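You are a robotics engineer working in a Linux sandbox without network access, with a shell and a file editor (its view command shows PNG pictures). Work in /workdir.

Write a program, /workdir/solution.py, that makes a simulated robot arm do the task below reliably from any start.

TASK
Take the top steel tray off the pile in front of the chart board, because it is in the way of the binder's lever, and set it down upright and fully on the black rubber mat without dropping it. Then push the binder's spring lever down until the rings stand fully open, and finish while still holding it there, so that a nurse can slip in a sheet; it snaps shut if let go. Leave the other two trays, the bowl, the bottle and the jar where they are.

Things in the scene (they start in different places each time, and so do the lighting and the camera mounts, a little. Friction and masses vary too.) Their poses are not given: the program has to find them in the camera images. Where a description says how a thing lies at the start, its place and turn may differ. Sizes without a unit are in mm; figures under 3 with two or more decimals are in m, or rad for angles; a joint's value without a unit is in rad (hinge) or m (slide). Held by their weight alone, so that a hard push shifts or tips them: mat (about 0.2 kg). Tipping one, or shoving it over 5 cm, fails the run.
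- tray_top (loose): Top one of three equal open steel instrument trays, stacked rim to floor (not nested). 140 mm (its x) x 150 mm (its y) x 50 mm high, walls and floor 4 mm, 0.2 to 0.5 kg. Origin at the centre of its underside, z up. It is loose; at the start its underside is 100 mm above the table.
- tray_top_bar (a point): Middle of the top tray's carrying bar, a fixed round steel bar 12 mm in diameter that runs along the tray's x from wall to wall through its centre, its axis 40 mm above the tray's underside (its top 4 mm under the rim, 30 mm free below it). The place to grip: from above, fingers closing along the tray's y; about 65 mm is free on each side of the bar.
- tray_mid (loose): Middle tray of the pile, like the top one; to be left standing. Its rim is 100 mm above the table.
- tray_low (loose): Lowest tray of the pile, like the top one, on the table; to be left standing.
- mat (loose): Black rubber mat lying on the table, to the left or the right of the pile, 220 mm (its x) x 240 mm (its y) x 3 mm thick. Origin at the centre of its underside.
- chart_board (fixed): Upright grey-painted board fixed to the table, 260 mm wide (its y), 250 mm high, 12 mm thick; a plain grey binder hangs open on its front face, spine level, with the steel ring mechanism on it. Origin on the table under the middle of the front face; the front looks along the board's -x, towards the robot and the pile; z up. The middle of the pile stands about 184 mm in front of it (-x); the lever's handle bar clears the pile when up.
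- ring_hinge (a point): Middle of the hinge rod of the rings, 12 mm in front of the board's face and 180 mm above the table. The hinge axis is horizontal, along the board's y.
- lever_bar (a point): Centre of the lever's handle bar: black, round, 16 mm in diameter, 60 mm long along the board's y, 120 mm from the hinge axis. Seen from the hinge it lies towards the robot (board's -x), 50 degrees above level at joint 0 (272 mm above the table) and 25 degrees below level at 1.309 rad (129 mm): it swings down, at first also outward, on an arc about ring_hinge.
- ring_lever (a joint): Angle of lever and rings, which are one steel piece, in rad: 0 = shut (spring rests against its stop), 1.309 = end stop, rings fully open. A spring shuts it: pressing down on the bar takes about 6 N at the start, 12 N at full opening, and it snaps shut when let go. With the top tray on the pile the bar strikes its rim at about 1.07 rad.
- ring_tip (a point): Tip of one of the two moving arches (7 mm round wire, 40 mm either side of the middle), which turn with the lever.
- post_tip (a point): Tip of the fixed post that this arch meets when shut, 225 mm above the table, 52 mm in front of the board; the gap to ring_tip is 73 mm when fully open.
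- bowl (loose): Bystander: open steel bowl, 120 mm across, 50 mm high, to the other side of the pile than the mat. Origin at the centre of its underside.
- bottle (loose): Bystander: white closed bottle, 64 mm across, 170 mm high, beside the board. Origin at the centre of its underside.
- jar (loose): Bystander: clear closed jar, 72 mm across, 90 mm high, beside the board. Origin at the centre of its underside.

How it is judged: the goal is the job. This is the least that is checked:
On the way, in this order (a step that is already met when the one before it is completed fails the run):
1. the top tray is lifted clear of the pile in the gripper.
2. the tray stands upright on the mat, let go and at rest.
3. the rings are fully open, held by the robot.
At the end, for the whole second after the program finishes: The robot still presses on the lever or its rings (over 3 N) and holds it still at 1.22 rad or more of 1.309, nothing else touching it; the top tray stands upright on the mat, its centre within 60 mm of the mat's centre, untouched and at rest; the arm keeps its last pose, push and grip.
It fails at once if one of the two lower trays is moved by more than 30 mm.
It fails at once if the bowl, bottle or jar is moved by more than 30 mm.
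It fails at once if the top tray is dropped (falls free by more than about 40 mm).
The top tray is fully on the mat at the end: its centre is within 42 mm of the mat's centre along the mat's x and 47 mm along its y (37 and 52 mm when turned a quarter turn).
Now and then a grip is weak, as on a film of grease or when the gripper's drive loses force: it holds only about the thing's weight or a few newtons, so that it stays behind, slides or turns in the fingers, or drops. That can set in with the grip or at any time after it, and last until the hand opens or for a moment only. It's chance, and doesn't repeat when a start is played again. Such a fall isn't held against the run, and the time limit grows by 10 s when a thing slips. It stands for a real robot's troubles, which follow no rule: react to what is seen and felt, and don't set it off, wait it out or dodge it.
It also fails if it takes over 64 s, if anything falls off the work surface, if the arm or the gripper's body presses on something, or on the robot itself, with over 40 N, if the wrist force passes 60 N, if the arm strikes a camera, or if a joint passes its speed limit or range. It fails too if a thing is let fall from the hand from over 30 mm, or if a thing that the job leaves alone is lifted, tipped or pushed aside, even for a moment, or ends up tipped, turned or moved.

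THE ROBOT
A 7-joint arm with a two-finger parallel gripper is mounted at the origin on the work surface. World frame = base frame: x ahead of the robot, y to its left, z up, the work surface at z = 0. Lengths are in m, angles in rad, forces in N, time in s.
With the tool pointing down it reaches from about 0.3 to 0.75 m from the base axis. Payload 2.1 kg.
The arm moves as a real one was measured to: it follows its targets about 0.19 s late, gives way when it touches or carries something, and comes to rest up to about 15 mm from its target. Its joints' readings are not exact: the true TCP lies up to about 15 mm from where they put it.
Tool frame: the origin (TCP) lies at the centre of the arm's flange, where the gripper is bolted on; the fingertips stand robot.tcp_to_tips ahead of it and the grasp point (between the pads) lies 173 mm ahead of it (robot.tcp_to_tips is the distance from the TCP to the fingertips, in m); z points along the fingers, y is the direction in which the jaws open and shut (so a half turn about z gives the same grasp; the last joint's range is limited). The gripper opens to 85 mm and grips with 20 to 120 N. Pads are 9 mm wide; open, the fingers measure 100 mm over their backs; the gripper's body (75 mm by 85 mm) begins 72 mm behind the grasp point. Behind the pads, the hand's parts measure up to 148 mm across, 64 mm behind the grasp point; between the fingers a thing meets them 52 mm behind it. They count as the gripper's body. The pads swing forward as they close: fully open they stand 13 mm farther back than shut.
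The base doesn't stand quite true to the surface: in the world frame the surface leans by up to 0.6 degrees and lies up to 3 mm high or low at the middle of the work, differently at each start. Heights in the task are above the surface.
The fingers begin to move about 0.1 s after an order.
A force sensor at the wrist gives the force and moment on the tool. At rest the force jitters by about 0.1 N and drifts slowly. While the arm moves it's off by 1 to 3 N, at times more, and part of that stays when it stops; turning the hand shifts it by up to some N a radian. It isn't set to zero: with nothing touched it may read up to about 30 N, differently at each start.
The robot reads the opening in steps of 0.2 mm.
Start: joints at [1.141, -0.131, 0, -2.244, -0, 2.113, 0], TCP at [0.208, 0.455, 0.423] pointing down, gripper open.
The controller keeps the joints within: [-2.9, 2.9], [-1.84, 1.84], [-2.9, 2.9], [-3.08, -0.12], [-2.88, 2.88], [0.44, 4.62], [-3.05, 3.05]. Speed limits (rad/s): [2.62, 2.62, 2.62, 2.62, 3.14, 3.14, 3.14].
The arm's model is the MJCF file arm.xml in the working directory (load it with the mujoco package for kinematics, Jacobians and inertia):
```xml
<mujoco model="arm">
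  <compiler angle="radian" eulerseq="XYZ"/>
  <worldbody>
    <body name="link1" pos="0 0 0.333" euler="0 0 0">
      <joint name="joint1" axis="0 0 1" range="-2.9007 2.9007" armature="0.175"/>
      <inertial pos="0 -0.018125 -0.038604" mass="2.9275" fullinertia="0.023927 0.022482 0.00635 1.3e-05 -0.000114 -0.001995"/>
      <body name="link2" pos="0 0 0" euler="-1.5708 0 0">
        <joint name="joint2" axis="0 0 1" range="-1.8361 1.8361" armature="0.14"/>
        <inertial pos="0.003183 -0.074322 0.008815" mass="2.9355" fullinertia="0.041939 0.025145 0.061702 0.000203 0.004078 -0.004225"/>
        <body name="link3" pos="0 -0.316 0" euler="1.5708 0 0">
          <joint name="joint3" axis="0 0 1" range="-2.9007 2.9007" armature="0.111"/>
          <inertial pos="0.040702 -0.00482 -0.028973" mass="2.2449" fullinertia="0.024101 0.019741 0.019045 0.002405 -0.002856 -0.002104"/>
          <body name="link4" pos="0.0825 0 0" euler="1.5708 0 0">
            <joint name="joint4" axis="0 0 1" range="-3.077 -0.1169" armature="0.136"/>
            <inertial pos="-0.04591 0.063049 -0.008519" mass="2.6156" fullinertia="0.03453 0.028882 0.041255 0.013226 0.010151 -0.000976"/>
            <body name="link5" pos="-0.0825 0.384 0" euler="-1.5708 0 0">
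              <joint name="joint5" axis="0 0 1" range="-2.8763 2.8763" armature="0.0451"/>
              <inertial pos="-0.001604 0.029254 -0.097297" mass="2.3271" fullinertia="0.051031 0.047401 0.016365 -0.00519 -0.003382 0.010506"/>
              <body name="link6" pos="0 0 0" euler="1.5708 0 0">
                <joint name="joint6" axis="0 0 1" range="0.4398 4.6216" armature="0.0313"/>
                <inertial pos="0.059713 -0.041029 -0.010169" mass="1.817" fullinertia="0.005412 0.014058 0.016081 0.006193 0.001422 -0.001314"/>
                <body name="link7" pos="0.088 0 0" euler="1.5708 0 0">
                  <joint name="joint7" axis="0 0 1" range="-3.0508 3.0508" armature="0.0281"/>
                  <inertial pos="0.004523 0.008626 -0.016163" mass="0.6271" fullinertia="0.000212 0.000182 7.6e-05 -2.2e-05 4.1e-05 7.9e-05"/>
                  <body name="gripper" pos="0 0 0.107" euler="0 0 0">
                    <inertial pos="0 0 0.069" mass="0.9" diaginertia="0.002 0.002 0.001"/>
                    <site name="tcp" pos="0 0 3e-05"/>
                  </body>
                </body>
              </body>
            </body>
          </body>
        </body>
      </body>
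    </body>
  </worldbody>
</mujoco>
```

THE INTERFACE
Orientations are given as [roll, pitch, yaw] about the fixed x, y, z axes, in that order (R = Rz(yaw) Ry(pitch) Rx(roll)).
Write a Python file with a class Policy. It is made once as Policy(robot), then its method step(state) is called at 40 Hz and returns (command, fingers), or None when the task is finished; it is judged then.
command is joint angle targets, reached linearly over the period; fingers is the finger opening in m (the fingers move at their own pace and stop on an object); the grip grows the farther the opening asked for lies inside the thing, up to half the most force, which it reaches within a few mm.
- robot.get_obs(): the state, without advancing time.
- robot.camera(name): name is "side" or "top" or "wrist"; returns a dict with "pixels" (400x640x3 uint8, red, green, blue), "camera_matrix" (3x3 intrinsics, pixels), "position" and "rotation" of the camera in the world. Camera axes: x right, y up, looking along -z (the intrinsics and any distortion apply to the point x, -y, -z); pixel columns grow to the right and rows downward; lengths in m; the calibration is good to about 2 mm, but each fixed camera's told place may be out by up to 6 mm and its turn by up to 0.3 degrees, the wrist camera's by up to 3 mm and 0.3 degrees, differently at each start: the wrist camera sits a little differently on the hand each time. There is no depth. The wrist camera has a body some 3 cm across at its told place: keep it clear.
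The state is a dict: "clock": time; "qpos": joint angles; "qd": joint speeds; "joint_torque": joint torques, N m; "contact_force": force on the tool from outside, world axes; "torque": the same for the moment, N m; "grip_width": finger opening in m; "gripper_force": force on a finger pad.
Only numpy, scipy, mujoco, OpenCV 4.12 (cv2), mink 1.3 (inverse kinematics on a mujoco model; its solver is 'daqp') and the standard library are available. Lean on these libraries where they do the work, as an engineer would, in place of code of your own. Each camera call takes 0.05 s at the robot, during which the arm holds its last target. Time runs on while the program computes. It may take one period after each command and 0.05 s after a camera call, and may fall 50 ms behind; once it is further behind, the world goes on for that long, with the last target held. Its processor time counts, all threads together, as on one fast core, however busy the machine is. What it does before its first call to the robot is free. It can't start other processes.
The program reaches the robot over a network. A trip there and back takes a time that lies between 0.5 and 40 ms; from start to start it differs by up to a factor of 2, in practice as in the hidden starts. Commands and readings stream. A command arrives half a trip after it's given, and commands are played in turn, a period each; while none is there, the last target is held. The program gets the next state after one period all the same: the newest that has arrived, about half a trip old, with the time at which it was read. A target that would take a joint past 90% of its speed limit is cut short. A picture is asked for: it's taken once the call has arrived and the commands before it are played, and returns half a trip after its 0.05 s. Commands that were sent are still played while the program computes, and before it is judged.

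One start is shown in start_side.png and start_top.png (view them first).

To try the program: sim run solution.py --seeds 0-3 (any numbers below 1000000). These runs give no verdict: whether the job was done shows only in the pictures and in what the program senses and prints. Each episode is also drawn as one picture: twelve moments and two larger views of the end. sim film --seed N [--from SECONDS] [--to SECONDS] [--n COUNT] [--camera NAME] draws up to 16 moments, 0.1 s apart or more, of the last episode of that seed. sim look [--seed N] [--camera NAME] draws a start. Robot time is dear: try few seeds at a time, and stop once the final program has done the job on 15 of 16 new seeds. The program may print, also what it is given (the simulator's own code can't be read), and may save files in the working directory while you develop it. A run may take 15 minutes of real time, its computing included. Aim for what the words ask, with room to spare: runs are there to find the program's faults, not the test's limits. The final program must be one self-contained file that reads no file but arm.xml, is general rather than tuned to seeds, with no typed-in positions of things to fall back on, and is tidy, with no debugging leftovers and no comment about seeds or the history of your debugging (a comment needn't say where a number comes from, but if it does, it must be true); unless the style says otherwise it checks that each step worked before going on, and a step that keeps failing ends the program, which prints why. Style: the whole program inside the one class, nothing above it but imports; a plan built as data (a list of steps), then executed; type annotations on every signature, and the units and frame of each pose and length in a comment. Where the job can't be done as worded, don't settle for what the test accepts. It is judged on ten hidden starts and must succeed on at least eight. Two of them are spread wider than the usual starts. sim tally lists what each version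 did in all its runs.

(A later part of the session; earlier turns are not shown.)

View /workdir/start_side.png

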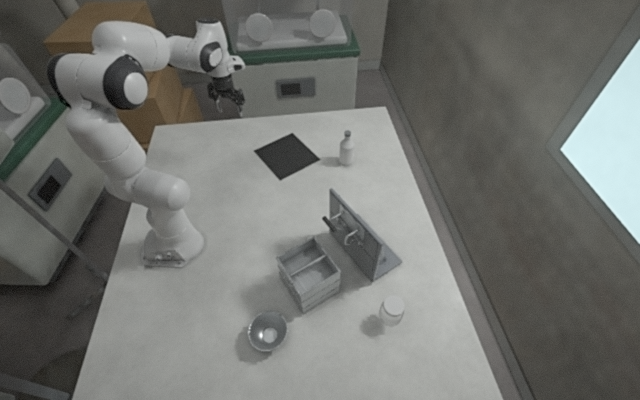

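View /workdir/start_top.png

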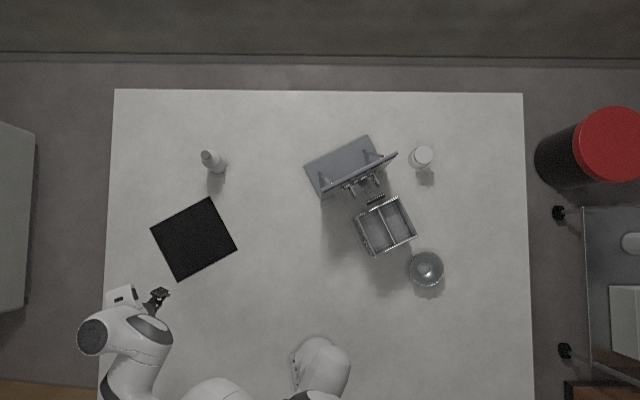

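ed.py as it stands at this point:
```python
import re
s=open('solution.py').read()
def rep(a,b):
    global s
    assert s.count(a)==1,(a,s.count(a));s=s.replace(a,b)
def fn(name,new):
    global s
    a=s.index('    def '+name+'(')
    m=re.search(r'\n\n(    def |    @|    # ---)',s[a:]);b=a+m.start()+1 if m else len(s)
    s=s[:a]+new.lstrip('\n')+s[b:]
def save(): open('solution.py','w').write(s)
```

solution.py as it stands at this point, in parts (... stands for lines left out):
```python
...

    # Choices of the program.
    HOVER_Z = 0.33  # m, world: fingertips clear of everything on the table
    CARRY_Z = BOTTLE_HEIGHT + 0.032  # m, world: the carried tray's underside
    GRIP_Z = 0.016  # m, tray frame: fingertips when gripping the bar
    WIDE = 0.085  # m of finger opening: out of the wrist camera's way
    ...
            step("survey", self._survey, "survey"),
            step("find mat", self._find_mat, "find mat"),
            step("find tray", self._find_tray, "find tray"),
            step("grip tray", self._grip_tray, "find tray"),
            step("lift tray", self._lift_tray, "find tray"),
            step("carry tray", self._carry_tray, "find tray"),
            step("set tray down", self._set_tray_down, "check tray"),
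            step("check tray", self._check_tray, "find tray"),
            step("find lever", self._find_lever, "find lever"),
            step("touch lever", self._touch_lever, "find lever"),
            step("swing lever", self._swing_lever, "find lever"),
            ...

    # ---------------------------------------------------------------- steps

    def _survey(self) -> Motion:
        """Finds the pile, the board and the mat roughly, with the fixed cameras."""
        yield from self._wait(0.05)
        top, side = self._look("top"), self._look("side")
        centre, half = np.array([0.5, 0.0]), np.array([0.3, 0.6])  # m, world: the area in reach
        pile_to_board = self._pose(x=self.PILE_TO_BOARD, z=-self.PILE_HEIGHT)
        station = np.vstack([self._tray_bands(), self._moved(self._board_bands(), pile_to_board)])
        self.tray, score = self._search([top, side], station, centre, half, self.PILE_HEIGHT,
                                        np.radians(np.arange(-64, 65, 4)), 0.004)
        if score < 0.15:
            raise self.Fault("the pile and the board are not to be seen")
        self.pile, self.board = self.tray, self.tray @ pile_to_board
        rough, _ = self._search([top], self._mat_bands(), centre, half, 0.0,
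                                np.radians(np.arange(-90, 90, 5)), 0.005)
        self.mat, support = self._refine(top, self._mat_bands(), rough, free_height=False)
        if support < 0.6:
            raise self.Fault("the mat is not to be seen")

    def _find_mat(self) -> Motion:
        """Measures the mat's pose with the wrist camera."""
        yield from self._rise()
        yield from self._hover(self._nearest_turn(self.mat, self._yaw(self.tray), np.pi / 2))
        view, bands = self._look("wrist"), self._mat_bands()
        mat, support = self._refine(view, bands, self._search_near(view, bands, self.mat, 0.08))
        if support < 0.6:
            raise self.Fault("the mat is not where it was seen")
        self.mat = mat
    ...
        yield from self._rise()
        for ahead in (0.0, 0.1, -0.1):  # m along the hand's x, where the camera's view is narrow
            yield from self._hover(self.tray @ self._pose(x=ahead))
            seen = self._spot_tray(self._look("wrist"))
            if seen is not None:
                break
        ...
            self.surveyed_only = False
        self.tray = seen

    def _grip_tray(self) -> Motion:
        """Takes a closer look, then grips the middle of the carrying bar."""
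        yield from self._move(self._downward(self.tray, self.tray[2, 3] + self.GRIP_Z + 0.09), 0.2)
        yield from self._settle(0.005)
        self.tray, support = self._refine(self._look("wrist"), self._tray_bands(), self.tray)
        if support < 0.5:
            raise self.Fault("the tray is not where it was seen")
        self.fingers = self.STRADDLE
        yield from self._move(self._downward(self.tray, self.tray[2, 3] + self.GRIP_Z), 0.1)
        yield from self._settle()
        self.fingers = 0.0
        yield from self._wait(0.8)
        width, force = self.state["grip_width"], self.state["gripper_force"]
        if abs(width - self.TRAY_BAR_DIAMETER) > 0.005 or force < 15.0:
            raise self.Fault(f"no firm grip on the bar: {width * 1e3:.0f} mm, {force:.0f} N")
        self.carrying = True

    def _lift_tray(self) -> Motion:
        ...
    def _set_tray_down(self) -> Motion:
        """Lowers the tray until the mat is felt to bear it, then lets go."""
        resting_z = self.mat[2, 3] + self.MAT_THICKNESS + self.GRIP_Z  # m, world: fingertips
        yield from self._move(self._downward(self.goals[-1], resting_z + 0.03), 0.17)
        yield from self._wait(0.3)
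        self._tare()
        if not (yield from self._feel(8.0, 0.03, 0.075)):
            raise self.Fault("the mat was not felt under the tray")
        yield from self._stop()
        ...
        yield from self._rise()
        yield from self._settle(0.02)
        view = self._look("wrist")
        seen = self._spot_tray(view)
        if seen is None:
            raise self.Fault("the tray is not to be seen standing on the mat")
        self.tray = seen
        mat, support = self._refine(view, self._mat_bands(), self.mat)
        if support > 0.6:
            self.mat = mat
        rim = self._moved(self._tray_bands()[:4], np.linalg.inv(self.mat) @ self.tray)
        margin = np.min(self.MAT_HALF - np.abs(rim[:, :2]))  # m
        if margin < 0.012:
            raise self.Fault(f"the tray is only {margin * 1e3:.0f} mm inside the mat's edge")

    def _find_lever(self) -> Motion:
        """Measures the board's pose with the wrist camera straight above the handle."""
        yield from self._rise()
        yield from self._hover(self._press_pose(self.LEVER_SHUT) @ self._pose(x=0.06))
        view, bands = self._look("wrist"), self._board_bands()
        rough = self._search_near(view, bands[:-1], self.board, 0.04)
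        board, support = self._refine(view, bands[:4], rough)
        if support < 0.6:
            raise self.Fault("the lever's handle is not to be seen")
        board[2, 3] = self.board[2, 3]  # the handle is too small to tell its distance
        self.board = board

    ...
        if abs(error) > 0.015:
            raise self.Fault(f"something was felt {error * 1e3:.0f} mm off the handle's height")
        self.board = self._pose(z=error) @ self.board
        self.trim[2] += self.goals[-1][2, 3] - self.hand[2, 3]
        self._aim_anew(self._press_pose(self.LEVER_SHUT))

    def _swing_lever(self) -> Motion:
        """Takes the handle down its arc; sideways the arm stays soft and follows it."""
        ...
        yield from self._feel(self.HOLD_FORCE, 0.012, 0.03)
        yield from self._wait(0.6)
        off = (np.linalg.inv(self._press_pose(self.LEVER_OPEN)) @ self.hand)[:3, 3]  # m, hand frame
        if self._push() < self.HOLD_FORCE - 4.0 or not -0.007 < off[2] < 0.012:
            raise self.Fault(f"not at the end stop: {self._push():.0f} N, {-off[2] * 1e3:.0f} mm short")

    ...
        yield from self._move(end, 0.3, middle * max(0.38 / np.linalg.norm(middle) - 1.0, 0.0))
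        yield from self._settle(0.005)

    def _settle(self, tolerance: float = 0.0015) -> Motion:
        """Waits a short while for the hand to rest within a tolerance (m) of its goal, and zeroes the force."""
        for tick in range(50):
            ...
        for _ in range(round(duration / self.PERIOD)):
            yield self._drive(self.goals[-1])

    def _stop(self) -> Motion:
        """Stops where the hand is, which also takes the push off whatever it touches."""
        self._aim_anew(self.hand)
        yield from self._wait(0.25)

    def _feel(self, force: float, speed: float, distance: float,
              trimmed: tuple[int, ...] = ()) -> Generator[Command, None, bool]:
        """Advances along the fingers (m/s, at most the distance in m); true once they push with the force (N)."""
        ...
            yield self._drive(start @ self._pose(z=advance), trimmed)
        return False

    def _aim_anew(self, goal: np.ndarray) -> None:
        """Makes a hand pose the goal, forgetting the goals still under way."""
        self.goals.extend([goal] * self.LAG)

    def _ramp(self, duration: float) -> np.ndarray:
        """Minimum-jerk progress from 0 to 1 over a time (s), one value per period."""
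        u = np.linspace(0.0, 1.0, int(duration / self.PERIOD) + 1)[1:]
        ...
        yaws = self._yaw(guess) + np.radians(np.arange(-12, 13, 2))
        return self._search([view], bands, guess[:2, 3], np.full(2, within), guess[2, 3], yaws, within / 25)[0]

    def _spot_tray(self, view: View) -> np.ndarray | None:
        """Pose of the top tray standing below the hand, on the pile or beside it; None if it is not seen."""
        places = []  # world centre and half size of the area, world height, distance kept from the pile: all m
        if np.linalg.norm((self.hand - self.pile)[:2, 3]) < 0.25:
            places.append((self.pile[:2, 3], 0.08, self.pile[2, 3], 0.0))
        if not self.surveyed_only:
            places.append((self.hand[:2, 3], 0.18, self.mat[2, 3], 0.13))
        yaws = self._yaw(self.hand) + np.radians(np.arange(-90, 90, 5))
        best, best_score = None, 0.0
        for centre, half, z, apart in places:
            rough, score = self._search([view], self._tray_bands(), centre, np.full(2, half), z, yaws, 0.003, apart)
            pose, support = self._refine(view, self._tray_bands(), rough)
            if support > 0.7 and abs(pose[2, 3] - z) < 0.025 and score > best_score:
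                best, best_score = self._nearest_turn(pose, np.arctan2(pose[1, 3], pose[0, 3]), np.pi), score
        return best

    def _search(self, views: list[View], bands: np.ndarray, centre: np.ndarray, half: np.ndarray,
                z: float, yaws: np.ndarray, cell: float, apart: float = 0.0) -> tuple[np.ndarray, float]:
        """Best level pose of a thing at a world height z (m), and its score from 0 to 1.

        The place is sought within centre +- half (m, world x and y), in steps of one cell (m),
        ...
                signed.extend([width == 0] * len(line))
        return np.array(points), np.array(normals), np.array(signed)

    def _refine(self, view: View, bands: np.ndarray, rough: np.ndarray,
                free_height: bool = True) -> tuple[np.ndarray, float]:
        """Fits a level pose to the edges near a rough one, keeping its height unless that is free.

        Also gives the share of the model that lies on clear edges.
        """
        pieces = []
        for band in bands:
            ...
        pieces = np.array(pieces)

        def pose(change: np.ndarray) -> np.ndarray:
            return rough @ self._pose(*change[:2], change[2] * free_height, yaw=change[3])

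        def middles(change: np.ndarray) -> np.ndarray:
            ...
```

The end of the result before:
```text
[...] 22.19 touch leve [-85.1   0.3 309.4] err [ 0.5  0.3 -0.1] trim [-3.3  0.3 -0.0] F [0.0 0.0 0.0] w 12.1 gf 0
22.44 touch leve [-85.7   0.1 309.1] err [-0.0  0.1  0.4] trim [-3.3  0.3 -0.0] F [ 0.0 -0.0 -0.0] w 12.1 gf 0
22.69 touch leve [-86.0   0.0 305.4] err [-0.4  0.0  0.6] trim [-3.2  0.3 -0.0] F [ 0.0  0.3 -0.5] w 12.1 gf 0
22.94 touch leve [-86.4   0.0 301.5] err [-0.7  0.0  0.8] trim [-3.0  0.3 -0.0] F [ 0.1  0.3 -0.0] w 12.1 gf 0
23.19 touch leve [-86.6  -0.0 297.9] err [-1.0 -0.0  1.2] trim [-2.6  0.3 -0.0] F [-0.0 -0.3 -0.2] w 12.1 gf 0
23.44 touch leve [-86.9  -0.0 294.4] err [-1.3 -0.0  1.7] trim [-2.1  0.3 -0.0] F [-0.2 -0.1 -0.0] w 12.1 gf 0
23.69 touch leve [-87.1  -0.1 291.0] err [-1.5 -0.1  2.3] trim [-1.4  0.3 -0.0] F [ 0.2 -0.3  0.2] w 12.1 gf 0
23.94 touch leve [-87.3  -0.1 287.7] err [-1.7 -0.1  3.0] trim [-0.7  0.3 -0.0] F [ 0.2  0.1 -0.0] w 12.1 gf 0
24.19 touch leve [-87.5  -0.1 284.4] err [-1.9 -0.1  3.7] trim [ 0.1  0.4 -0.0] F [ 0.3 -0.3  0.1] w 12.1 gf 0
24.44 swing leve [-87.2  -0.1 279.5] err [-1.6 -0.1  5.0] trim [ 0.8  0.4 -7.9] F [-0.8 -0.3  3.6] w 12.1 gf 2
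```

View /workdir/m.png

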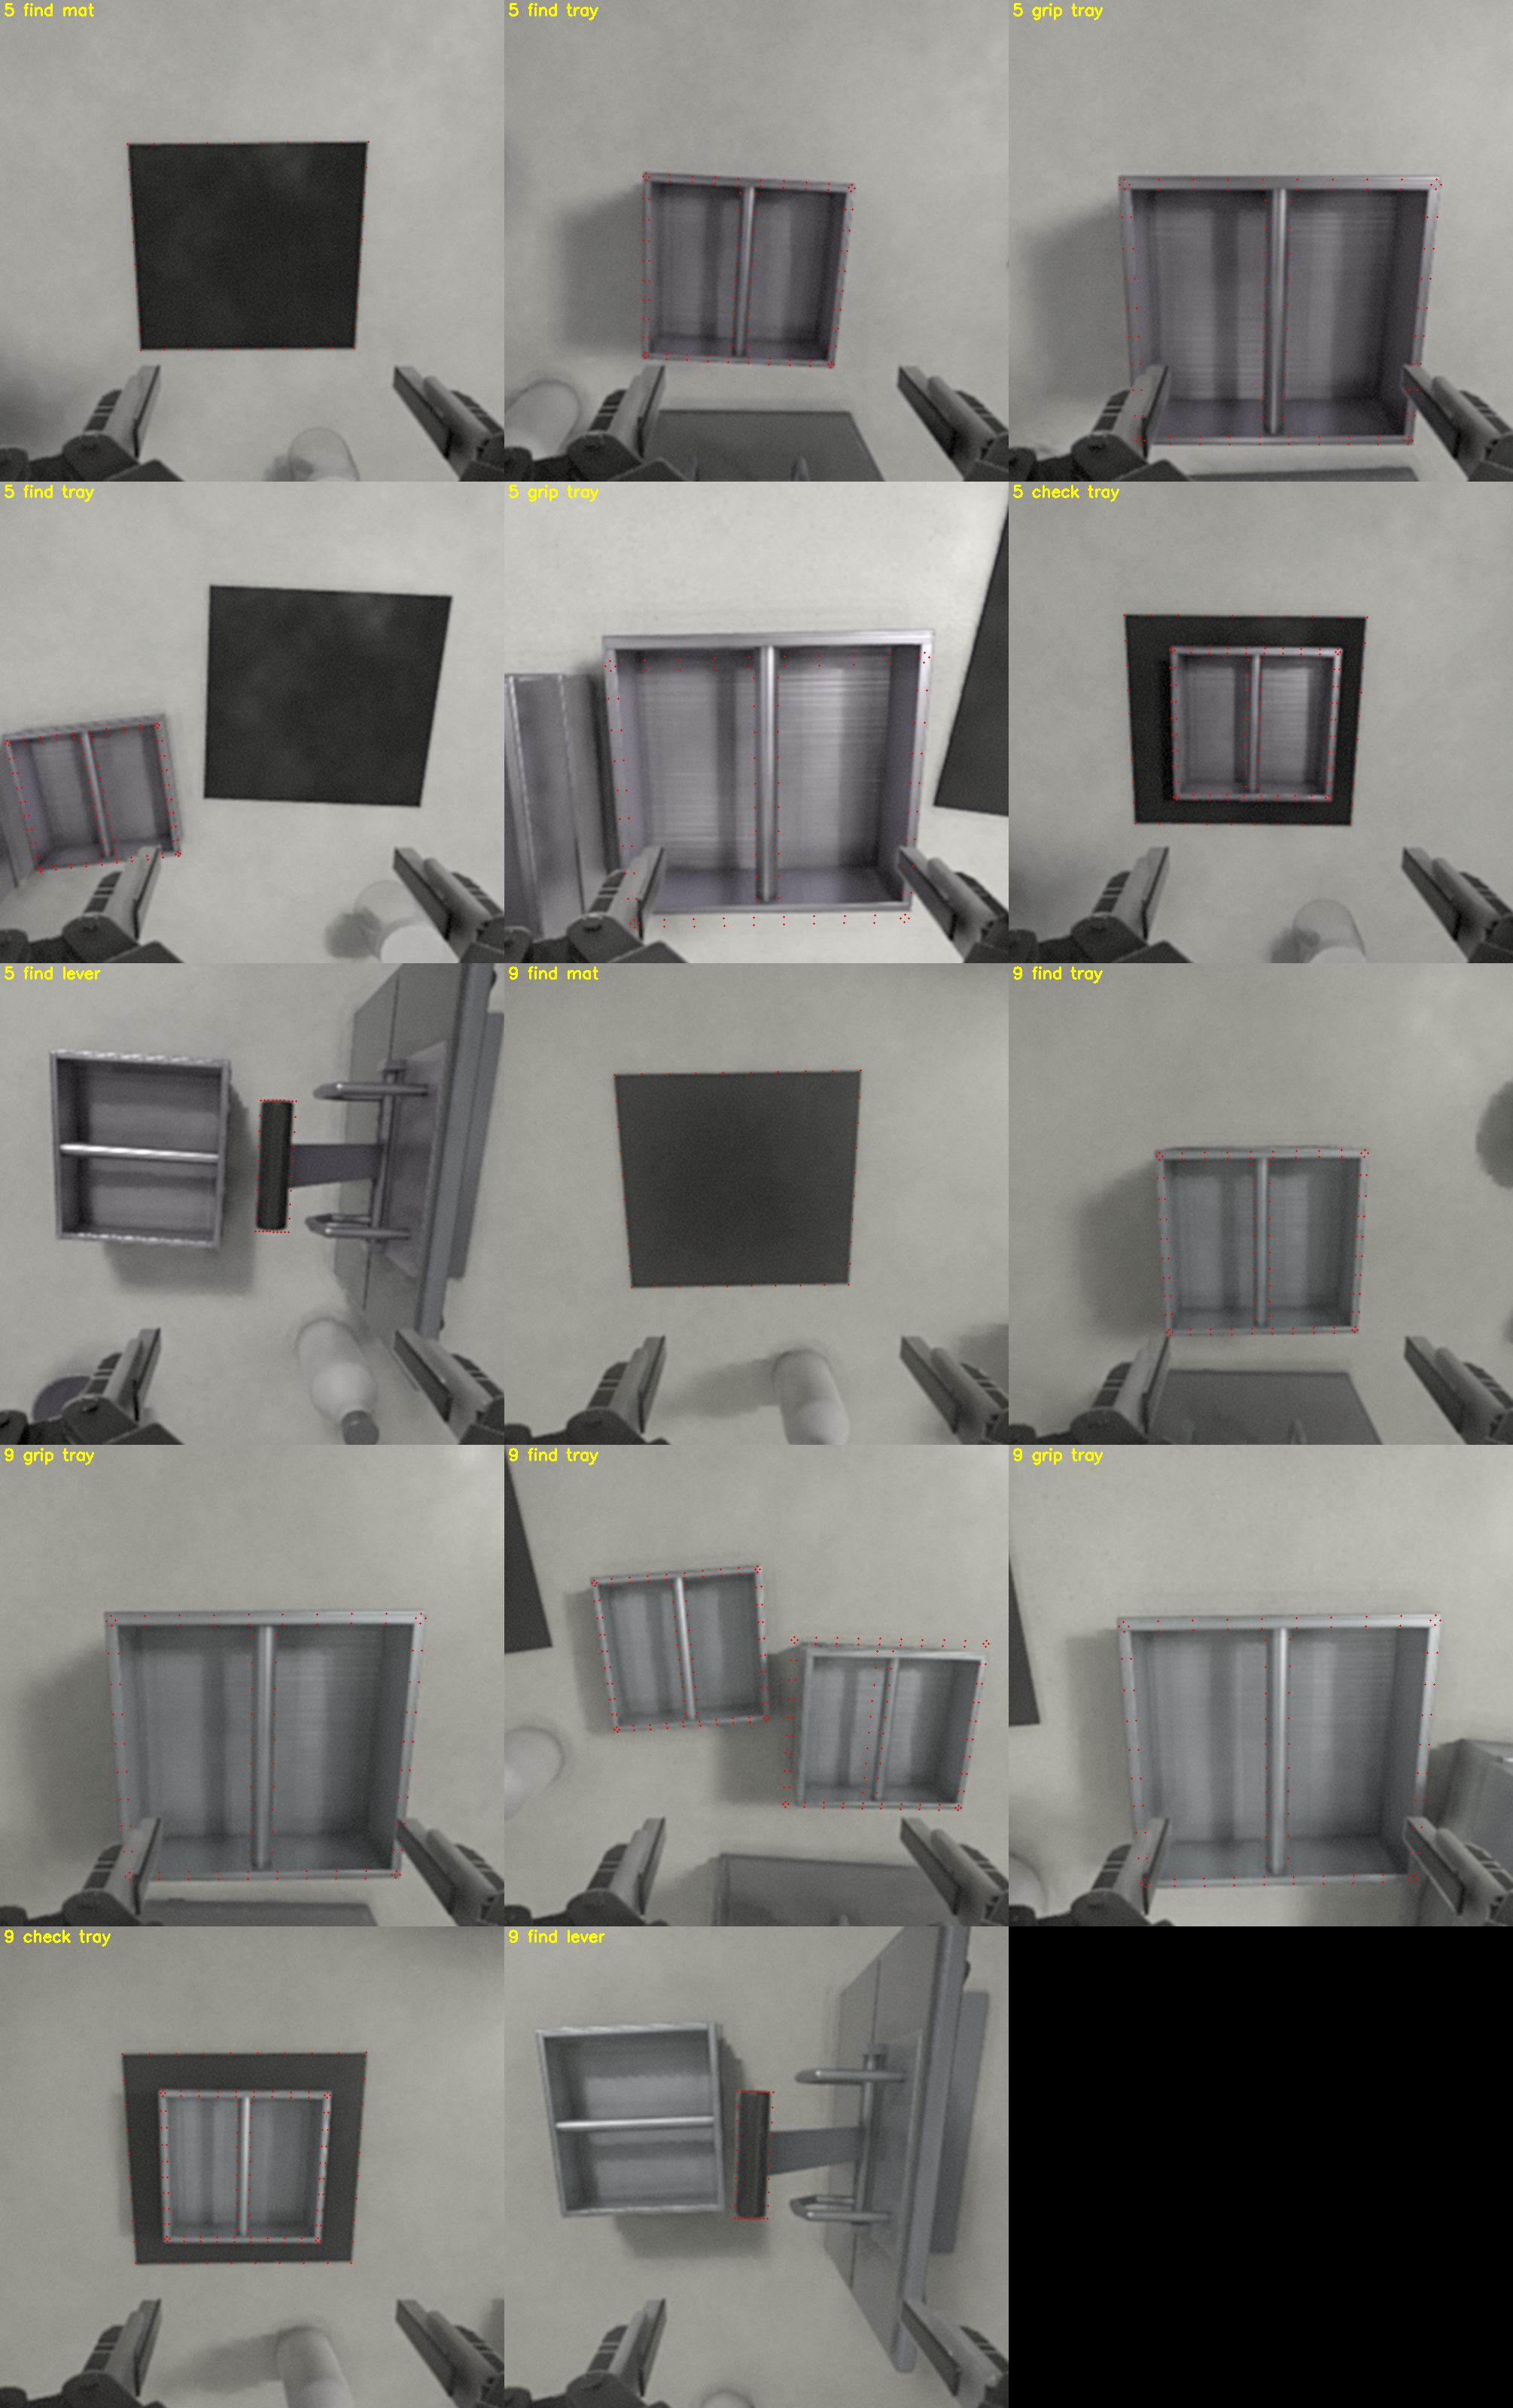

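```bash
cd /workdir; python - <<'E'
from ed import *
rep("BOTTLE_HEIGHT + 0.032  # m, world: the carried tray's underside","BOTTLE_HEIGHT + 0.04  # m above the table: the carried tray's underside")
fn('_survey','''
    def _survey(self) -> Motion:
        """Finds the pile, the board and the mat roughly, with the fixed cameras."""
        yield from self._wait(0.05)
        top, side = self._look("top"), self._look("side")
        centre, half = np.array([0.5, 0.0]), np.array([0.3, 0.6])  # m, world x and y: the area in reach
        board = self._pose(x=self.PILE_TO_BOARD, z=-self.PILE_HEIGHT)  # in the top tray's frame
        both = np.vstack([self._tray_bands(), self._moved(self._board_bands(), board)])
        self.tray, score = self._search([top, side], both, centre, half, self.PILE_HEIGHT,
                                        np.radians(np.arange(-64, 65, 4)), 0.004)
        if score < 0.2:
            raise self.Fault("the pile and the board are not to be seen")
        self.pile, self.board = self.tray, self.tray @ board
        self.mat, score = self._search([top], self._mat_bands(), centre, half, 0.0,
                                       np.radians(np.arange(-90, 90, 5)), 0.005)
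        if score < 0.4:
            raise self.Fault("the mat is not to be seen")
''')
fn('_find_mat','''
    def _find_mat(self) -> Motion:
        """Measures the mat's pose with the wrist camera."""
        yield from self._rise()
        yield from self._hover(self._nearest_turn(self.mat, self._yaw(self.tray), np.pi / 2))
        self.mat = self._locate(self._look("wrist"), "the mat", self._mat_bands(), self.mat, 0.08)
''')
fn('_grip_tray','''
    def _grip_tray(self) -> Motion:
        """Takes a closer look, then grips the middle of the carrying bar."""
        yield from self._move(self._downward(self.tray, self.tray[2, 3] + self.GRIP_Z + 0.1), 0.2)
        yield from self._settle(0.005)
        self.tray = self._locate(self._look("wrist"), "the tray", self._tray_bands(), self.tray, 0.035)
        self.fingers = self.STRADDLE
        yield from self._move(self._downward(self.tray, self.tray[2, 3] + self.GRIP_Z), 0.09)
        yield from self._settle(0.002)
        self.fingers = 0.0
        yield from self._wait(0.7)
        width, force = self.state["grip_width"], self.state["gripper_force"]  # m, N
        if abs(width - self.TRAY_BAR_DIAMETER) > 0.006 or force < 20.0:
            raise self.Fault(f"no firm grip on the bar: {width * 1e3:.0f} mm, {force:.0f} N")
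        self.carrying = True
''')
rep("resting_z + 0.03), 0.17)","resting_z + 0.045), 0.16)")
rep("self._feel(8.0, 0.03, 0.075)","self._feel(10.0, 0.035, 0.09)")
rep("""        mat, support = self._refine(view, self._mat_bands(), self.mat)
        if support > 0.6:
            self.mat = mat
""","""        self.mat = self._locate(view, "the mat", self._mat_bands(), self.mat, 0.08)
""")
fn('_find_lever','''
    def _find_lever(self) -> Motion:
        """Measures the board's pose with the wrist camera straight above the lever's handle."""
        yield from self._rise()
        yield from self._hover(self._press_pose(self.LEVER_SHUT) @ self._pose(x=0.06))  # m, hand frame
        bands = self._board_bands()
        board = self._locate(self._look("wrist"), "the lever", bands[:4], self.board, 0.04, landmarks=bands[4:6])
        board[2, 3] = self.board[2, 3]  # the handle is too small to tell its distance
        self.board = board
''')
rep("        self._aim_anew(self._press_pose(self.LEVER_SHUT))\n","        self.goals.extend([self._press_pose(self.LEVER_SHUT)] * self.LAG)\n")
rep("        self.trim[2] += self.goals[-1][2, 3] - self.hand[2, 3]\n","        self.trim[2] += self.goals[-1][2, 3] - self.hand[2, 3]  # keeps the push as the goal is reset\n")
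a=s.index  # noqa
import ed
i=ed.s.index("    def _aim_anew(");j=ed.s.index("    def _ramp(");ed.s=ed.s[:i]+ed.s[j:]
fn('_stop','''
    def _stop(self) -> Motion:
        """Draws the goal back to where the hand is, which takes the push off whatever it touches."""
        yield from self._move(self.hand, 0.2, guarded=False)
        yield from self._wait(0.15)
''')
fn('_search_near','''
    def _locate(self, view: View, what: str, bands: np.ndarray, guess: np.ndarray, within: float,
                landmarks: np.ndarray | None = None) -> np.ndarray:
        """Pose of a thing within a distance (m) of a guess; landmarks are bands that only aid the search."""
        sought = bands if landmarks is None else np.vstack([bands, landmarks])
        yaws = self._yaw(guess) + np.radians(np.arange(-12, 13, 2))
        rough, _ = self._search([view], sought, guess[:2, 3], np.full(2, within), guess[2, 3], yaws, within / 25)
        pose, support = self._refine(view, bands, rough)
        if support < 0.55:
            raise self.Fault(f"{what} is not to be seen where it should be")
        return pose
''')
fn('_spot_tray','''
    def _spot_tray(self, view: View) -> np.ndarray | None:
        """Pose of the top tray standing below the hand, on the pile or beside it; None if it is not seen."""
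        # A place: world centre and half size, world height and its tolerance, distance kept from the pile; all m.
        places = []
        if np.linalg.norm((self.hand - self.pile)[:2, 3]) < 0.25:
            places.append((self.pile[:2, 3], 0.08, self.pile[2, 3], 0.035 if self.surveyed_only else 0.014, 0.0))
        if not self.surveyed_only:
            places.append((self.hand[:2, 3], 0.2, self.mat[2, 3], 0.035, 0.13))
        yaws = self._yaw(self.hand) + np.radians(np.arange(-90, 90, 5))
        best, best_score = None, 0.0
        for centre, half, z, tolerance, apart in places:
            rough, score = self._search([view], self._tray_bands(), centre, np.full(2, half), z, yaws, 0.003, apart)
            pose, support = self._refine(view, self._tray_bands(), rough)
            if support > 0.65 and abs(pose[2, 3] - z) < tolerance and score > best_score:
                outward = np.arctan2(pose[1, 3], pose[0, 3])  # rad: keeps the last joint far from its limits
                best, best_score = self._nearest_turn(pose, outward, np.pi), score
        return best
''')
rep("""    def _refine(self, view: View, bands: np.ndarray, rough: np.ndarray,
                free_height: bool = True) -> tuple[np.ndarray, float]:
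        \"\"\"Fits a level pose to the edges near a rough one, keeping its height unless that is free.

        Also gives the share of the model that lies on clear edges.
        \"\"\"""","""    def _refine(self, view: View, bands: np.ndarray, rough: np.ndarray) -> tuple[np.ndarray, float]:
        \"\"\"Level pose fitted to the edges near a rough one, and the share of the model that lies on them.\"\"\"""")
rep("self._pose(*change[:2], change[2] * free_height, yaw","self._pose(*change[:3], yaw")
rep("def _settle(self, tolerance: float = 0.0015)","def _settle(self, tolerance: float)")
rep("not -0.007 < off[2] < 0.012","not -0.007 < off[2] < 0.014")
save()
E
cat solution.py | sed -n 1,420p
```

```text
from collections import Counter, deque
from collections.abc import Callable, Generator, Iterator
from typing import Any, NamedTuple

import cv2
import mink
import mujoco
import numpy as np
from scipy.ndimage import map_coordinates
from scipy.optimize import least_squares
from scipy.spatial.transform import Rotation


class Policy:
    """Moves the top tray onto the mat, then presses the binder's lever down and holds it.

    Units are m, rad, N and s. A pose is a 4x4 matrix, in the world frame unless said otherwise.
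    The hand's pose is the tool frame moved forward to the tips of the shut fingers.
    Poses seen by the wrist camera share the error of the joint readings, so the arm can aim at them.
    """

    Command = tuple[np.ndarray, float]  # joint targets in rad, finger opening in m
    Motion = Iterator[Command]

    class Fault(Exception):
        """A step did not work; the message says why."""

    class Step(NamedTuple):
        name: str
        action: Callable[[], Iterator]
        retry_from: str  # the step to go back to after a fault

    class View(NamedTuple):
        image: np.ndarray  # brightness over the picture's median
        matrix: np.ndarray  # intrinsics, pixels
        pose: np.ndarray  # camera in the world: x right, y down, z ahead

    # Sizes from the task, m and rad, each in its own thing's frame.
    TRAY_HALF = (0.070, 0.075)
    TRAY_HEIGHT = 0.050
    TRAY_BAR_Z = 0.040
    TRAY_BAR_DIAMETER = 0.012
    PILE_HEIGHT = 0.100  # of the two lower trays
    PILE_TO_BOARD = 0.184
    MAT_HALF = (0.110, 0.120)
    MAT_THICKNESS = 0.003
    BOARD_HALF_WIDTH = 0.130
    HINGE = (-0.012, 0.0, 0.180)
    LEVER_LENGTH = 0.120
    LEVER_SHUT = np.radians(50.0)  # elevation of the handle seen from the hinge
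    LEVER_OPEN = np.radians(-25.0)
    HANDLE_RADIUS = 0.008
    BOTTLE_HEIGHT = 0.170

    # Choices of the program.
    HOVER_Z = 0.33  # m, world: fingertips clear of everything on the table
    CARRY_Z = BOTTLE_HEIGHT + 0.04  # m above the table: the carried tray's underside
    GRIP_Z = 0.016  # m, tray frame: fingertips when gripping the bar
    WIDE = 0.085  # m of finger opening: out of the wrist camera's way
    STRADDLE = 0.050  # m of finger opening: round the bar, inside the tray
    NOTCH = 0.012  # m of finger opening: the lever's handle sits in the gap between the tips
    ROLL_IN = 0.0035  # m that the tips aim towards the board, so the turning handle rolls into the gap
    LEAN = np.radians(20.0)  # of the hand away from the rings, at full opening
    BUMP_FORCE = 14.0  # N that count as a collision in a free move
    HOLD_FORCE = 19.0  # N on the lever at its end stop
    PERIOD = 0.025  # s
    LAG = 9  # periods from a command to the reading that shows it
    TRIES = 4  # per step

    def __init__(self, robot: Any) -> None:
        cv2.setNumThreads(1)
        self.robot = robot
        self.model = mujoco.MjModel.from_xml_path("arm.xml")
        self.sensed = mink.Configuration(self.model)
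        self.solved = mink.Configuration(self.model)
        self.reach = mink.FrameTask("tcp", "site", 1.0, 1.0, lm_damping=1e-3)
        self.elbow_up = mink.PostureTask(self.model, cost=[0, 0, 0.05, 0, 0, 0, 0])
        self.elbow_up.set_target(np.zeros(7))
        self.limits = [mink.ConfigurationLimit(self.model, min_distance_from_limits=0.05)]
        self.tips = self._pose(z=robot.tcp_to_tips)  # hand in the tool frame

        self.state: dict[str, Any] = {}
        self.hand = np.eye(4)  # as read from the joints
        self.goals: deque[np.ndarray] = deque(maxlen=self.LAG)  # the last hand poses asked for
        self.trim = np.zeros(6)  # world shift (m) and turn (rad) that make up for friction and load
        self.fingers = self.WIDE  # m
        self.forces: deque[np.ndarray] = deque(maxlen=4)  # N, world
        self.force_zero = np.zeros(3)  # N, world
        self.carrying = False
        self.tray = self.pile = self.board = self.mat = np.eye(4)  # set by the survey
        self.surveyed_only = True  # the poses above still rest on the fixed cameras alone

        step = self.Step
        self.plan = [
            step("survey", self._survey, "survey"),
            step("find mat", self._find_mat, "find mat"),
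            step("find tray", self._find_tray, "find tray"),
            step("grip tray", self._grip_tray, "find tray"),
            step("lift tray", self._lift_tray, "find tray"),
            step("carry tray", self._carry_tray, "find tray"),
            step("set tray down", self._set_tray_down, "check tray"),
            step("check tray", self._check_tray, "find tray"),
            step("find lever", self._find_lever, "find lever"),
            step("touch lever", self._touch_lever, "find lever"),
            step("swing lever", self._swing_lever, "find lever"),
            step("hold lever", self._hold_lever, "find lever"),
        ]
        self.commands = self._execute()

    def step(self, state: dict[str, Any]) -> Command | None:
        self.state = state
        self.forces.append(np.asarray(state["contact_force"]))
        self.sensed.update(np.asarray(state["qpos"]))
        self.hand = self.sensed.get_transform_frame_to_world("tcp", "site").as_matrix() @ self.tips
        if not self.goals:
            self.goals.append(self.hand)
            self.solved.update(self.sensed.q)
        return next(self.commands, None)

    def _execute(self) -> Motion:
        """Runs the plan, going back after a fault, until it is done or a step keeps failing."""
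        names = [step.name for step in self.plan]
        faults: Counter[str] = Counter()
        index = 0
        while index < len(self.plan):
            step = self.plan[index]
            try:
                for command in step.action():
                    yield command
                    self._watch_tray()
                index += 1
            except self.Fault as fault:
                faults[step.name] += 1
                print(f"{self.state['clock']:.1f} s: '{step.name}' failed: {fault}")
                yield from self._stop()
                if faults[step.name] == self.TRIES:
                    print(f"Giving up: '{step.name}' failed {self.TRIES} times.")
                    return
                if not self.carrying:
                    index = names.index(step.retry_from)
        print("Done: the tray is on the mat and the rings are held open.")

    def _watch_tray(self) -> None:
        """Notices the fingers falling shut during the carry, and notes where that happened."""
        if self.carrying and self.state["grip_width"] < self.TRAY_BAR_DIAMETER / 3:
            self.carrying = False
            self.tray = self._pose(*self.hand[:2, 3], yaw=self._yaw(self.hand))
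            raise self.Fault("the tray slipped out of the fingers")

    # ---------------------------------------------------------------- steps

    def _survey(self) -> Motion:
        """Finds the pile, the board and the mat roughly, with the fixed cameras."""
        yield from self._wait(0.05)
        top, side = self._look("top"), self._look("side")
        centre, half = np.array([0.5, 0.0]), np.array([0.3, 0.6])  # m, world x and y: the area in reach
        board = self._pose(x=self.PILE_TO_BOARD, z=-self.PILE_HEIGHT)  # in the top tray's frame
        both = np.vstack([self._tray_bands(), self._moved(self._board_bands(), board)])
        self.tray, score = self._search([top, side], both, centre, half, self.PILE_HEIGHT,
                                        np.radians(np.arange(-64, 65, 4)), 0.004)
        if score < 0.2:
            raise self.Fault("the pile and the board are not to be seen")
        self.pile, self.board = self.tray, self.tray @ board
        self.mat, score = self._search([top], self._mat_bands(), centre, half, 0.0,
                                       np.radians(np.arange(-90, 90, 5)), 0.005)
        if score < 0.4:
            raise self.Fault("the mat is not to be seen")

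    def _find_mat(self) -> Motion:
        """Measures the mat's pose with the wrist camera."""
        yield from self._rise()
        yield from self._hover(self._nearest_turn(self.mat, self._yaw(self.tray), np.pi / 2))
        self.mat = self._locate(self._look("wrist"), "the mat", self._mat_bands(), self.mat, 0.08)

    def _find_tray(self) -> Motion:
        """Finds the tray from above: on the pile, or wherever it has slipped to."""
        self.fingers = max(self.fingers, self.STRADDLE)
        yield from self._rise()
        for ahead in (0.0, 0.1, -0.1):  # m along the hand's x, where the camera's view is narrow
            yield from self._hover(self.tray @ self._pose(x=ahead))
            seen = self._spot_tray(self._look("wrist"))
            if seen is not None:
                break
        else:
            raise self.Fault("the top tray is not to be seen standing upright")
        if self.surveyed_only:
            self.pile, self.board = seen, self._pose(*(seen - self.tray)[:3, 3]) @ self.board
            self.surveyed_only = False
        self.tray = seen

    def _grip_tray(self) -> Motion:
        """Takes a closer look, then grips the middle of the carrying bar."""
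        yield from self._move(self._downward(self.tray, self.tray[2, 3] + self.GRIP_Z + 0.1), 0.2)
        yield from self._settle(0.005)
        self.tray = self._locate(self._look("wrist"), "the tray", self._tray_bands(), self.tray, 0.035)
        self.fingers = self.STRADDLE
        yield from self._move(self._downward(self.tray, self.tray[2, 3] + self.GRIP_Z), 0.09)
        yield from self._settle(0.002)
        self.fingers = 0.0
        yield from self._wait(0.7)
        width, force = self.state["grip_width"], self.state["gripper_force"]  # m, N
        if abs(width - self.TRAY_BAR_DIAMETER) > 0.006 or force < 20.0:
            raise self.Fault(f"no firm grip on the bar: {width * 1e3:.0f} mm, {force:.0f} N")
        self.carrying = True

    def _lift_tray(self) -> Motion:
        """Lifts the tray over the bottle's height, or only a little if it is on the mat already."""
        on_mat = np.linalg.norm((self.tray - self.mat)[:2, 3]) < 0.07
        up = self._downward(self.tray, self.mat[2, 3] + (0.05 if on_mat else self.CARRY_Z) + self.GRIP_Z)
        if self.tray[2, 3] > self.PILE_HEIGHT / 2:
            up[:2, 3] = self.pile[:2, 3] - 0.01 * self.board[:2, 0]  # away from the lever's handle
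        yield from self._move(up, 0.14)
        yield from self._wait(0.1)

    def _carry_tray(self) -> Motion:
        """Brings the tray over the middle of the mat, square with it, keeping away from the board."""
        start = self.goals[-1]
        end = self._downward(self._nearest_turn(self.mat, self._yaw(start), np.pi / 2), start[2, 3])
        for detour in np.arange(0.0, 0.2, 0.02):
            bow = -detour * self.board[:3, 0]
            gaps = [self._board_gap(self._between(start, end, u, bow)) for u in np.linspace(0, 1, 25)]
            if min(gaps) >= min(0.045, gaps[0] - 0.003, gaps[-1] - 0.003):
                break
        else:
            raise self.Fault("no way round the board")
        yield from self._move(end, 0.25, bow)

    def _set_tray_down(self) -> Motion:
        """Lowers the tray until the mat is felt to bear it, then lets go."""
        resting_z = self.mat[2, 3] + self.MAT_THICKNESS + self.GRIP_Z  # m, world: fingertips
        yield from self._move(self._downward(self.goals[-1], resting_z + 0.045), 0.16)
        yield from self._wait(0.3)
        self._tare()
        if not (yield from self._feel(10.0, 0.035, 0.09)):
            raise self.Fault("the mat was not felt under the tray")
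        yield from self._stop()
        self.carrying = False
        self.fingers = self.STRADDLE
        yield from self._wait(0.5)
        if self.state["grip_width"] < 0.03:
            raise self.Fault("the fingers did not open")

    def _check_tray(self) -> Motion:
        """Looks that the tray stands upright and well inside the mat's edges."""
        self.tray = self._pose(*self.hand[:2, 3], yaw=self._yaw(self.hand))
        yield from self._rise()
        yield from self._settle(0.02)
        view = self._look("wrist")
        seen = self._spot_tray(view)
        if seen is None:
            raise self.Fault("the tray is not to be seen standing on the mat")
        self.tray = seen
        self.mat = self._locate(view, "the mat", self._mat_bands(), self.mat, 0.08)
        rim = self._moved(self._tray_bands()[:4], np.linalg.inv(self.mat) @ self.tray)
        margin = np.min(self.MAT_HALF - np.abs(rim[:, :2]))  # m
        if margin < 0.012:
            raise self.Fault(f"the tray is only {margin * 1e3:.0f} mm inside the mat's edge")

    def _find_lever(self) -> Motion:
        """Measures the board's pose with the wrist camera straight above the lever's handle."""
        yield from self._rise()
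        yield from self._hover(self._press_pose(self.LEVER_SHUT) @ self._pose(x=0.06))  # m, hand frame
        bands = self._board_bands()
        board = self._locate(self._look("wrist"), "the lever", bands[:4], self.board, 0.04, landmarks=bands[4:6])
        board[2, 3] = self.board[2, 3]  # the handle is too small to tell its distance
        self.board = board

    def _touch_lever(self) -> Motion:
        """Seats the handle in the gap between the fingertips and takes its height by touch."""
        self.fingers = self.NOTCH
        seat = self._press_pose(self.LEVER_SHUT)
        yield from self._move(seat @ self._pose(z=-0.03), 0.07)
        yield from self._settle(0.005)
        if not (yield from self._feel(3.0, 0.016, 0.055, trimmed=(0, 1))):
            raise self.Fault("the handle was not felt")
        error = self.hand[2, 3] - seat[2, 3]  # m
        if abs(error) > 0.015:
            raise self.Fault(f"something was felt {error * 1e3:.0f} mm off the handle's height")
        self.board = self._pose(z=error) @ self.board
        self.trim[2] += self.goals[-1][2, 3] - self.hand[2, 3]  # keeps the push as the goal is reset
        self.goals.extend([self._press_pose(self.LEVER_SHUT)] * self.LAG)

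    def _swing_lever(self) -> Motion:
        """Takes the handle down its arc; sideways the arm stays soft and follows it."""
        slack = 0
        for u in self._ramp(4.0):
            elevation = self.LEVER_SHUT + u * (self.LEVER_OPEN - self.LEVER_SHUT)
            yield self._drive(self._press_pose(elevation), trimmed=(2,))
            slack = slack + 1 if self._push() < 2.0 else 0
            if slack > 15:
                raise self.Fault("the fingers came off the handle")
            if np.linalg.norm(self._force()) > self.HOLD_FORCE + 10.0:
                raise self.Fault("the lever is blocked")

    def _hold_lever(self) -> Motion:
        """Presses the lever on to its end stop and checks that it stays there."""
        yield from self._wait(0.2)
        yield from self._feel(self.HOLD_FORCE, 0.012, 0.03)
        yield from self._wait(0.6)
        off = (np.linalg.inv(self._press_pose(self.LEVER_OPEN)) @ self.hand)[:3, 3]  # m, hand frame
        if self._push() < self.HOLD_FORCE - 4.0 or not -0.007 < off[2] < 0.014:
            raise self.Fault(f"not at the end stop: {self._push():.0f} N, {-off[2] * 1e3:.0f} mm short")

    # ---------------------------------------------------------------- motion

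    def _drive(self, goal: np.ndarray, trimmed: tuple[int, ...] = ()) -> Command:
        """One period's command for a hand pose; the trimmed axes also work off the tracking error."""
        axes = list(trimmed)
        error = np.clip(self._offset(self.hand, self.goals[0]), -self._six(0.006, 0.03), self._six(0.006, 0.03))
        self.trim[axes] += 0.045 * error[axes]
        self.trim = np.clip(self.trim, -self._six(0.035, 0.08), self._six(0.035, 0.08))
        self.goals.append(goal)
        tool = self._nudged(goal, self.trim) @ np.linalg.inv(self.tips)
        self.reach.set_target(mink.SE3.from_matrix(tool))
        for _ in range(2):
            change = mink.solve_ik(self.solved, [self.reach, self.elbow_up], 1.0, "daqp", 1e-6, limits=self.limits)
            self.solved.integrate_inplace(change, 1.0)
        return self.solved.q, self.fingers

    def _move(self, end: np.ndarray, speed: float, bow: np.ndarray | float = 0.0, guarded: bool = True) -> Motion:
        """Moves the hand to a pose at a mean speed (m/s), bowed out half way by a world vector (m)."""
        start = self.goals[-1]
        offset = self._offset(start, end)
        length = np.linalg.norm(offset[:3]) + np.linalg.norm(bow)
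        duration = max(length / speed, np.linalg.norm(offset[3:]) / 0.9, 0.3)
        self._tare()
        for u in self._ramp(duration):
            slow = np.linalg.norm((self.goals[-1] - self.goals[0])[:3, 3]) < 0.025
            if not slow:
                self.trim *= 0.95
            yield self._drive(self._between(start, end, u, bow), (0, 1, 2) if slow and guarded else ())
            if guarded and np.linalg.norm(self._force()) > self.BUMP_FORCE:
                raise self.Fault("the hand bumped into something")

    def _rise(self) -> Motion:
        """Lifts the empty hand straight up to hover, then opens it wide."""
        yield from self._move(self._downward(self.goals[-1], self.HOVER_Z), 0.2, guarded=False)
        self.fingers = self.WIDE

    def _hover(self, over: np.ndarray) -> Motion:
        """Travels at hover height to the place and yaw of a pose, swinging wide of the robot's base."""
        end = self._downward(over, self.HOVER_Z)
        middle = (end + self.goals[-1])[:3, 3] * [0.5, 0.5, 0.0]
        yield from self._move(end, 0.3, middle * max(0.38 / np.linalg.norm(middle) - 1.0, 0.0))
        yield from self._settle(0.005)

    def _settle(self, tolerance: float) -> Motion:
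        """Waits a short while for the hand to rest within a tolerance (m) of its goal, and zeroes the force."""
        for tick in range(50):
            yield self._drive(self.goals[-1], (0, 1, 2, 3, 4, 5))
            if np.linalg.norm(self._force()) > self.BUMP_FORCE:
                raise self.Fault("the hand bumped into something")
            near = np.linalg.norm((self.hand - self.goals[-1])[:3, 3]) < tolerance
            if tick > self.LAG and near and np.abs(self.state["qd"]).max() < 0.025:
                break
        self._tare()

    def _wait(self, duration: float) -> Motion:
        """Keeps the last target for a time (s)."""
        for _ in range(round(duration / self.PERIOD)):
            yield self._drive(self.goals[-1])

    def _stop(self) -> Motion:
        """Draws the goal back to where the hand is, which takes the push off whatever it touches."""
        yield from self._move(self.hand, 0.2, guarded=False)
        yield from self._wait(0.15)

    def _feel(self, force: float, speed: float, distance: float,
              trimmed: tuple[int, ...] = ()) -> Generator[Command, None, bool]:
        """Advances along the fingers (m/s, at most the distance in m); true once they push with the force (N)."""
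        start = self.goals[-1]
        for advance in np.arange(0.0, distance, speed * self.PERIOD):
            if self._push() > force:
                return True
            yield self._drive(start @ self._pose(z=advance), trimmed)
        return False

    def _ramp(self, duration: float) -> np.ndarray:
        """Minimum-jerk progress from 0 to 1 over a time (s), one value per period."""
        u = np.linspace(0.0, 1.0, int(duration / self.PERIOD) + 1)[1:]
        return u**3 * (10 - 15 * u + 6 * u**2)

    def _tare(self) -> None:
        self.force_zero = np.mean(self.forces, axis=0)

    def _force(self) -> np.ndarray:
        """Force on the hand since the last zeroing: N, world frame."""
        return np.mean(self.forces, axis=0) - self.force_zero

    def _push(self) -> float:
        """How hard the hand pushes along its fingers, N."""
        return float(-self._force() @ self.hand[:3, 2])

    # ---------------------------------------------------------------- geometry

    @staticmethod
    def _pose(x: float = 0.0, y: float = 0.0, z: float = 0.0,
              roll: float = 0.0, pitch: float = 0.0, yaw: float = 0.0) -> np.ndarray:
        pose = np.eye(4)
        pose[:3, :3] = Rotation.from_euler("xyz", [roll, pitch, yaw]).as_matrix()
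        pose[:3, 3] = x, y, z
        return pose

    @staticmethod
    def _six(shift: float, turn: float) -> np.ndarray:
        return np.repeat([shift, turn], 3)

    @staticmethod
    def _yaw(pose: np.ndarray) -> float:
        return float(np.arctan2(pose[1, 0], pose[0, 0]))

    @staticmethod
    def _offset(start: np.ndarray, end: np.ndarray) -> np.ndarray:
        """Shift (m) and rotation vector (rad) from one pose to another, in world axes."""
        turn = Rotation.from_matrix(end[:3, :3] @ start[:3, :3].T)
        return np.concatenate([(end - start)[:3, 3], turn.as_rotvec()])

    @staticmethod
    def _nudged(pose: np.ndarray, offset: np.ndarray) -> np.ndarray:
        """A pose shifted (m) and turned about its own origin (rad), in world axes."""
```

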